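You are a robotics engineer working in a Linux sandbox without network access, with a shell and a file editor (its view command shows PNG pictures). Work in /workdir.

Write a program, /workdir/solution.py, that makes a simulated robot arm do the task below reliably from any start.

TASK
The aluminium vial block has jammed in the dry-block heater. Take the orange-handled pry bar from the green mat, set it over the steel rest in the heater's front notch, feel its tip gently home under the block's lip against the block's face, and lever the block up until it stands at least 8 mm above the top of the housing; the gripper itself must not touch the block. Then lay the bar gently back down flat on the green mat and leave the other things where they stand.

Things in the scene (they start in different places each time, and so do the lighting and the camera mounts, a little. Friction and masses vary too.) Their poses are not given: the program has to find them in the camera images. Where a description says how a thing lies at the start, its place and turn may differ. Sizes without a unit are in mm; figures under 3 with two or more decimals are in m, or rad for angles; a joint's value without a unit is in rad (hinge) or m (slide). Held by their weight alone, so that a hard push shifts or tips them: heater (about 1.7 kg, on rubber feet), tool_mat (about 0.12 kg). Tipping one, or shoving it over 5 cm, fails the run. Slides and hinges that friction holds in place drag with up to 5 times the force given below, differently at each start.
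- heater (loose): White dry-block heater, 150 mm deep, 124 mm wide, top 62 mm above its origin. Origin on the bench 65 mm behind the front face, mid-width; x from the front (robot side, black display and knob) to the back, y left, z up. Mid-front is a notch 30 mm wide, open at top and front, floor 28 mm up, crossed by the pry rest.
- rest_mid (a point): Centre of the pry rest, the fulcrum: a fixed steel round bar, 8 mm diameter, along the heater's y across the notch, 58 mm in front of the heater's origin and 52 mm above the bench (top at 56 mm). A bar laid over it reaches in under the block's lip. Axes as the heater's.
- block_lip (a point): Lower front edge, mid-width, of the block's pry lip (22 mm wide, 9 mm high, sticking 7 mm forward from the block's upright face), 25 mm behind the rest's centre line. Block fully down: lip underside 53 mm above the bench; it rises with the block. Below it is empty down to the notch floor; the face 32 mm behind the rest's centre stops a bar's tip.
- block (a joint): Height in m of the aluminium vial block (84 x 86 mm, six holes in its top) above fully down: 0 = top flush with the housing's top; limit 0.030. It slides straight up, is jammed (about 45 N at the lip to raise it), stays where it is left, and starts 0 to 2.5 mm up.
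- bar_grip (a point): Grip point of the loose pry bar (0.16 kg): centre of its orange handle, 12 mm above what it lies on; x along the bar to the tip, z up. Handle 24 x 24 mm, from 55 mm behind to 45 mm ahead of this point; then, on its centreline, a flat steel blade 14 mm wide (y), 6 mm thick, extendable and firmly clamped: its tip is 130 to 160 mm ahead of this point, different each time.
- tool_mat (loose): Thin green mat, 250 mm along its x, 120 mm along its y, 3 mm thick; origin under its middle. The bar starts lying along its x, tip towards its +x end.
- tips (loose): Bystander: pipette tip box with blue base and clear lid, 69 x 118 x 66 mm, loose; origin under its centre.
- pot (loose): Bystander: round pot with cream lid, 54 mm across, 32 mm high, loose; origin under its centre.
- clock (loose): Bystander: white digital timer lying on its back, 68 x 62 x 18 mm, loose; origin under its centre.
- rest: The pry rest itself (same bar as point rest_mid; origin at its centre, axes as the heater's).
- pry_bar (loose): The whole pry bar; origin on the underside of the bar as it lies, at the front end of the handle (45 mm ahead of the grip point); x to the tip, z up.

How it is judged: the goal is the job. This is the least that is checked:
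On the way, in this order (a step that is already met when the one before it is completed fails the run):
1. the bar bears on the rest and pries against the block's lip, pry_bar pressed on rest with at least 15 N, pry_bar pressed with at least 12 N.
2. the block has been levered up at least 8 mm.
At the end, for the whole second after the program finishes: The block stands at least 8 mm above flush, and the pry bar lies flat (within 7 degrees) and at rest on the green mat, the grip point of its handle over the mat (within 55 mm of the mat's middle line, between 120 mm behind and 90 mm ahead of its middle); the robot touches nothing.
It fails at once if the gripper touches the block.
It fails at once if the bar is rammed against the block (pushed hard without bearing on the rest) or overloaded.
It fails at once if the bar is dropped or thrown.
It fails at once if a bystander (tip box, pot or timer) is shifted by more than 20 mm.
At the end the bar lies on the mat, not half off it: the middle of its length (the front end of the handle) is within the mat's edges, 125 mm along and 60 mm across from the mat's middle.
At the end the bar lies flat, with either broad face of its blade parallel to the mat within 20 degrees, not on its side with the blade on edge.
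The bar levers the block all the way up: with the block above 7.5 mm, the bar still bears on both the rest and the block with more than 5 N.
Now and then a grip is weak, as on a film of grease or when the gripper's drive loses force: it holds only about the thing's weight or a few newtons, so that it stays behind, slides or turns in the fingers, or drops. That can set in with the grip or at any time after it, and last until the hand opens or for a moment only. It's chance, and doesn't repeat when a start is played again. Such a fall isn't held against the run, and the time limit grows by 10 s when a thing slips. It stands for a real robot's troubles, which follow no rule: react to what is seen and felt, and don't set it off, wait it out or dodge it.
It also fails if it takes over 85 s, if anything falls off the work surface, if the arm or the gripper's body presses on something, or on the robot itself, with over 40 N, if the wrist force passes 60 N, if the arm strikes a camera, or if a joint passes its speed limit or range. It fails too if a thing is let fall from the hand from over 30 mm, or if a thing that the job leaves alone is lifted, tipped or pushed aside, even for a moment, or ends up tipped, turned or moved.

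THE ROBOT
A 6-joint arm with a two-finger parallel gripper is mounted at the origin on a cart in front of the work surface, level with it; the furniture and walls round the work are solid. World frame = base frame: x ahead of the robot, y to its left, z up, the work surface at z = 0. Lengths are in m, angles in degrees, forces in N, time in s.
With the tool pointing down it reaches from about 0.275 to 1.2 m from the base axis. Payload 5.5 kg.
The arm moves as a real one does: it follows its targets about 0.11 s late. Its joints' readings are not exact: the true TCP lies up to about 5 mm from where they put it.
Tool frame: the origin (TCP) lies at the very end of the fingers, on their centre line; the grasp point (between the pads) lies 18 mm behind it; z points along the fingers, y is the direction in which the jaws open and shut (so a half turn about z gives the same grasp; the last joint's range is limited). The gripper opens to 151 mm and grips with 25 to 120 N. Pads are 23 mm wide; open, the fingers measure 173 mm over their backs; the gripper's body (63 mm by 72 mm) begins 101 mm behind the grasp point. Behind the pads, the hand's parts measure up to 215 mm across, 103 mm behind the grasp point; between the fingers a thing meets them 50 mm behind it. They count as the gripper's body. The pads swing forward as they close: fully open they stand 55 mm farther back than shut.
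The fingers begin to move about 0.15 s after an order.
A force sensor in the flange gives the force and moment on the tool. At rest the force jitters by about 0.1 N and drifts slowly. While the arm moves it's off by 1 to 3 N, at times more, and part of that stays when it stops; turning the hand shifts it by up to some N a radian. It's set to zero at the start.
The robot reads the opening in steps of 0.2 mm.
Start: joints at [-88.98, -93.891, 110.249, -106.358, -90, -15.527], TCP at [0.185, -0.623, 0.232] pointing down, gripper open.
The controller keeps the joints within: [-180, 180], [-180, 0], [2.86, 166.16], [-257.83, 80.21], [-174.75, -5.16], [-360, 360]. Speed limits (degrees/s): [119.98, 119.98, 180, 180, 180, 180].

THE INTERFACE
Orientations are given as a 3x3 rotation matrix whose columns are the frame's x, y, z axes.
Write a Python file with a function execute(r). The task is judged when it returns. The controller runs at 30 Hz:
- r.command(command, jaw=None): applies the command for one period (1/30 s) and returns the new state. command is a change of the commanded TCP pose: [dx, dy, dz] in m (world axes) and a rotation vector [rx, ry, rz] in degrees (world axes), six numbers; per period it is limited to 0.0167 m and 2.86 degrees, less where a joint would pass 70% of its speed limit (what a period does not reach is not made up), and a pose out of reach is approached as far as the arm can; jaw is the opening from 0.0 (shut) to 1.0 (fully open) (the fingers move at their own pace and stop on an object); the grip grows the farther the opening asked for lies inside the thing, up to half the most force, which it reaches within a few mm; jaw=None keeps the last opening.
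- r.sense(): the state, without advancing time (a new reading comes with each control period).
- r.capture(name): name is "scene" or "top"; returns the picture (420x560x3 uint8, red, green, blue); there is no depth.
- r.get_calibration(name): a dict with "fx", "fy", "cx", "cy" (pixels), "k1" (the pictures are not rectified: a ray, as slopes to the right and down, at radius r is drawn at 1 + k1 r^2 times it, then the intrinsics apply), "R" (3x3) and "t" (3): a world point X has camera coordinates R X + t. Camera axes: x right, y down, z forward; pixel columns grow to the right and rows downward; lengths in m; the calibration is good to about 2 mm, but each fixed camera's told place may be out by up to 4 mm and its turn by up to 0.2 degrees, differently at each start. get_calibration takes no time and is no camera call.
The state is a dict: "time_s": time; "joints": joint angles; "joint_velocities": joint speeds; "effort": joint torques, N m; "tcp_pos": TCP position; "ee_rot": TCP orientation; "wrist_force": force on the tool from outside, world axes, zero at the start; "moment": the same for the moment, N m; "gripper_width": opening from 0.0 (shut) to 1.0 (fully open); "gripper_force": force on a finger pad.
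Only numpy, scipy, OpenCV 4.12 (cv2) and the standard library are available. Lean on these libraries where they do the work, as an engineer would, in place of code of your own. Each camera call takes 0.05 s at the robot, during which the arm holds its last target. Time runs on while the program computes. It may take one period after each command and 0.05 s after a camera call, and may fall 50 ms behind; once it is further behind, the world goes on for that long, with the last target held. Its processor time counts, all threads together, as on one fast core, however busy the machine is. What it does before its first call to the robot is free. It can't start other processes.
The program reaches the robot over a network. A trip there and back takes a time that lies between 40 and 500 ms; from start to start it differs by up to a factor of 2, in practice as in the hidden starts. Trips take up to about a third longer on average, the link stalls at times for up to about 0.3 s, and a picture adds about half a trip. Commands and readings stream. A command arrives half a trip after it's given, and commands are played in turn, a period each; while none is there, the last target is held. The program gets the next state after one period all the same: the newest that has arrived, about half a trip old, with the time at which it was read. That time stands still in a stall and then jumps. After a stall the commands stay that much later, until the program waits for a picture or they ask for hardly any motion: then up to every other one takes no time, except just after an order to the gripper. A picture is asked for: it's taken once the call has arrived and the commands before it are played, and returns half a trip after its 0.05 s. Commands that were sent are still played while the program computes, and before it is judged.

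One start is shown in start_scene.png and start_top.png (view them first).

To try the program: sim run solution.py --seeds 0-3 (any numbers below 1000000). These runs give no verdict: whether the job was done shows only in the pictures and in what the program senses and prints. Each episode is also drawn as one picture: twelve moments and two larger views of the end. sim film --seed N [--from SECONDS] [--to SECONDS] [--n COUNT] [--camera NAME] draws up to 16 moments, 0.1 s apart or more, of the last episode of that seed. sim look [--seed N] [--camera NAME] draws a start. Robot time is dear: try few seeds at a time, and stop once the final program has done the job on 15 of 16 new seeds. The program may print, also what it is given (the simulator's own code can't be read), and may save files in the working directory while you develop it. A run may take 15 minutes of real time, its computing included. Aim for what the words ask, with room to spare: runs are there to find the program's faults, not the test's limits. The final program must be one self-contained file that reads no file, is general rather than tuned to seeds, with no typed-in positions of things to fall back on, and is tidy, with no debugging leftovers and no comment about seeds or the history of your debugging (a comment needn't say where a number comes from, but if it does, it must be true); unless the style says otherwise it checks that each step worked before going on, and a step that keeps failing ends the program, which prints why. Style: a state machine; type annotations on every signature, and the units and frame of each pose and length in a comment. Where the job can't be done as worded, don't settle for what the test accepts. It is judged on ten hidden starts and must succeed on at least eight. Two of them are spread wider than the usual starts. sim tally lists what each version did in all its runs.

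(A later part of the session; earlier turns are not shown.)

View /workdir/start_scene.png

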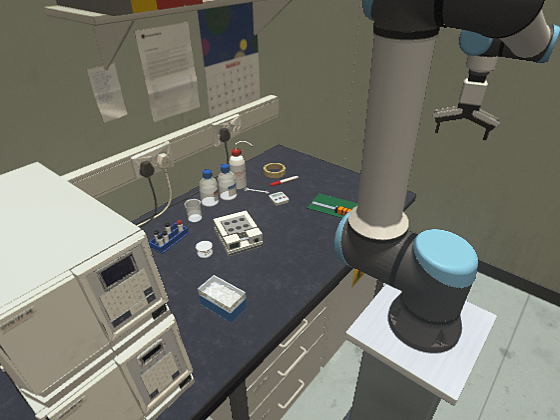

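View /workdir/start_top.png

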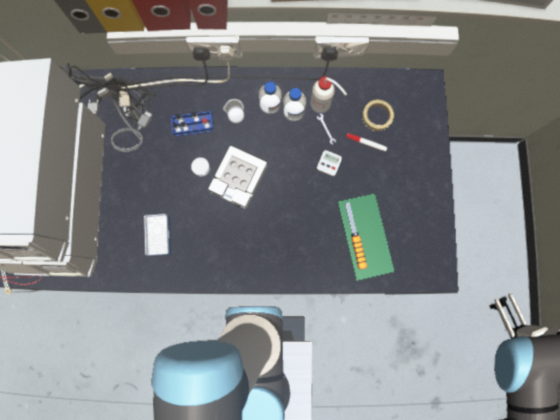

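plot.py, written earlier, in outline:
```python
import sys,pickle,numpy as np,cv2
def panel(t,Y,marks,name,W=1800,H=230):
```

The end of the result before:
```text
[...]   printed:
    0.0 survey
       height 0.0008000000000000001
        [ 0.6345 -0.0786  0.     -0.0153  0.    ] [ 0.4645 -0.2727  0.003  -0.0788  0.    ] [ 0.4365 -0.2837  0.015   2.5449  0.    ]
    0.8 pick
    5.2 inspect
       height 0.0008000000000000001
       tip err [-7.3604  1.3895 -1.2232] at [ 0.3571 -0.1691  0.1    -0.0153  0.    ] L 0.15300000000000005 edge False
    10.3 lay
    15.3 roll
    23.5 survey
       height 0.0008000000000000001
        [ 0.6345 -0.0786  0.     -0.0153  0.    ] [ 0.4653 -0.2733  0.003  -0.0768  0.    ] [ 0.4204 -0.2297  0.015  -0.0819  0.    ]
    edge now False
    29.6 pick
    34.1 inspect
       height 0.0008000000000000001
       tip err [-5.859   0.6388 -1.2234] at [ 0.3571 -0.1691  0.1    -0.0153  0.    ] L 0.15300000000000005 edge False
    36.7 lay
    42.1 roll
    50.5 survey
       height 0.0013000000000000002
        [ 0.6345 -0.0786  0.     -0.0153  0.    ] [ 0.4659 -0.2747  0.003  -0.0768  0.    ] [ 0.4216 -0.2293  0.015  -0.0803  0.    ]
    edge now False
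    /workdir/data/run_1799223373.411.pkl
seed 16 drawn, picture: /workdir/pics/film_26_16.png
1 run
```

```bash
cd /workdir; python3 -c "
from plot import *
np.set_printoptions(precision=4,suppress=True,linewidth=200)
d=load('data/run_1799223373.411.pkl')
for i in np.where((d['t']>16.5)&(d['t']<24))[0][::5]: print(round(d['t'][i],2),d['p'][i],d['F'][i].round(1),d['M'][i].round(2),round(d['w'][i],1),round(d['gf'][i]))
"; sim film --seed 16 --from 21.3 --to 23.6 --n 4
```

View /workdir/pics/part_5_16.png

```text
16.52 [ 0.4402 -0.2479  0.018 ] [-4.3  5.5 -0.2] [0.22 0.17 0.2 ] 35.4 0
16.71 [ 0.4401 -0.2478  0.018 ] [-4.4  5.6 -0.1] [0.24 0.19 0.21] 25.7 0
16.84 [ 0.4405 -0.2483  0.0185] [-6.   7.4 15. ] [1.16 0.94 0.21] 20.4 52
17.04 [ 0.4407 -0.2485  0.0187] [-6.6  7.5 13.4] [1.11 1.01 0.22] 19.5 61
17.2 [ 0.44   -0.2477  0.02  ] [-4.7  5.8 -2. ] [0.25 0.21 0.22] 19.3 61
17.34 [ 0.44   -0.2477  0.0256] [-4.4  5.9 -1.4] [0.25 0.2  0.22] 19.3 61
17.54 [ 0.4401 -0.2477  0.0298] [-4.4  6.6 -1.3] [0.32 0.19 0.2 ] 19.3 61
17.71 [ 0.44   -0.2475  0.0297] [-4.2  6.9 -1.8] [0.19 0.19 0.23] 19.3 61
17.84 [ 0.44   -0.2475  0.0297] [-4.1  6.8 -1.4] [-0.06  0.2   0.24] 19.3 61
18.03 [ 0.44   -0.2476  0.0297] [-5.   7.  -0.6] [-0.59  0.2   0.27] 19.3 61
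18.18 [ 0.44   -0.2476  0.0297] [-3.8  6.2 -0.6] [-1.06  0.24  0.29] 19.3 61
18.37 [ 0.44   -0.2478  0.0298] [-3.8  7.1  0.2] [-1.71  0.23  0.32] 19.3 61
18.53 [ 0.44   -0.2479  0.0298] [-4.5  6.6 -0.2] [-2.24  0.24  0.33] 19.3 61
18.71 [ 0.44   -0.2479  0.0298] [-4.   6.7 -0.1] [-2.7   0.23  0.35] 19.3 61
18.85 [ 0.4401 -0.2479  0.0298] [-4.9  6.1 -0.1] [-2.97  0.23  0.35] 19.3 61
19.01 [ 0.4401 -0.2479  0.0297] [-4.5  6.7 -0.3] [-3.11  0.23  0.36] 19.3 61
19.21 [ 0.4401 -0.2479  0.0298] [-4.5  7.   0.3] [-3.09  0.23  0.37] 19.3 61
19.37 [ 0.4401 -0.2479  0.0299] [-4.5  7.2  0.7] [-3.08  0.22  0.37] 19.3 61
19.53 [ 0.4401 -0.2479  0.0299] [-4.2  7.3  0.5] [-3.07  0.22  0.38] 19.3 61
19.71 [ 0.4401 -0.2479  0.0297] [-4.4  7.   0.4] [-3.07  0.23  0.36] 19.3 61
19.87 [ 0.4401 -0.2479  0.029 ] [-4.1  7.3  0.6] [-3.07  0.22  0.36] 19.3 61
20.03 [ 0.4401 -0.2479  0.0283] [-3.9  7.4  0.3] [-3.08  0.22  0.36] 19.3 61
20.21 [ 0.4401 -0.2479  0.0276] [-4.   7.3  0.6] [-3.07  0.21  0.36] 19.3 61
20.37 [ 0.4401 -0.2479  0.0269] [-4.2  7.1  0.6] [-3.07  0.22  0.35] 19.3 61
20.54 [ 0.4401 -0.2479  0.0262] [-4.1  7.1  0.7] [-3.08  0.23  0.35] 19.3 61
20.69 [ 0.4401 -0.2479  0.0255] [-4.1  7.   0.9] [-3.07  0.22  0.35] 19.3 61
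20.85 [ 0.4401 -0.2479  0.0248] [-4.3  7.   0.5] [-3.08  0.22  0.36] 19.3 61
21.02 [ 0.4401 -0.2479  0.0241] [-4.4  6.8  0.7] [-3.07  0.22  0.36] 19.3 61
21.19 [ 0.4401 -0.2479  0.0234] [-4.7  7.3  0.8] [-3.07  0.21  0.36] 19.3 61
21.38 [ 0.4401 -0.2479  0.0226] [-4.7  6.7  0.8] [-3.07  0.23  0.37] 19.3 61
21.53 [ 0.4401 -0.2479  0.0219] [-4.5  7.   0.7] [-3.07  0.21  0.36] 19.3 61
21.68 [ 0.4401 -0.2479  0.0213] [-4.4  7.2  0.7] [-3.07  0.21  0.37] 19.3 61
21.87 [ 0.4401 -0.2479  0.0205] [-4.7  7.5  0.6] [-3.08  0.22  0.38] 19.3 61
22.03 [ 0.4402 -0.2479  0.02  ] [-4.9  6.1  7.4] [-1.04  0.19  0.41] 19.3 62
22.2 [ 0.4402 -0.2479  0.0196] [-6.3  4.9 17.6] [2.13 0.25 0.8 ] 19.3 63
22.37 [ 0.4402 -0.2478  0.02  ] [-5.3  7.5  4.5] [-1.58  0.27  0.46] 19.3 62
22.52 [ 0.4401 -0.2479  0.023 ] [-4.3  7.   0.5] [-3.05  0.22  0.35] 19.3 61
22.7 [ 0.4401 -0.2479  0.024 ] [-4.4  7.1  2. ] [-2.49  0.17  0.35] 25.7 0
22.86 [ 0.4402 -0.2479  0.024 ] [-4.5  7.3  1.6] [-2.54  0.2   0.37] 28.1 0
23.03 [ 0.4401 -0.2491  0.0241] [-4.4  7.4  1.9] [-2.49  0.17  0.37] 28.1 0
23.2 [ 0.4398 -0.2549  0.0241] [-4.3  7.5  2.3] [-2.51  0.18  0.38] 28.1 0
23.37 [ 0.4392 -0.2641  0.0241] [-4.2  6.8  2.2] [-2.54  0.18  0.37] 28.1 0
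23.54 [ 0.4383 -0.2742  0.024 ] [-4.5  6.2  2.2] [-2.55  0.17  0.37] 28.1 0
23.7 [ 0.4377 -0.2806  0.024 ] [-4.   6.5  2.2] [-2.55  0.17  0.36] 28.1 0
23.88 [ 0.4374 -0.2826  0.0257] [-4.3  7.7  0.9] [-2.72  0.2   0.38] 28.1 0
picture: /workdir/pics/part_5_16.png
```

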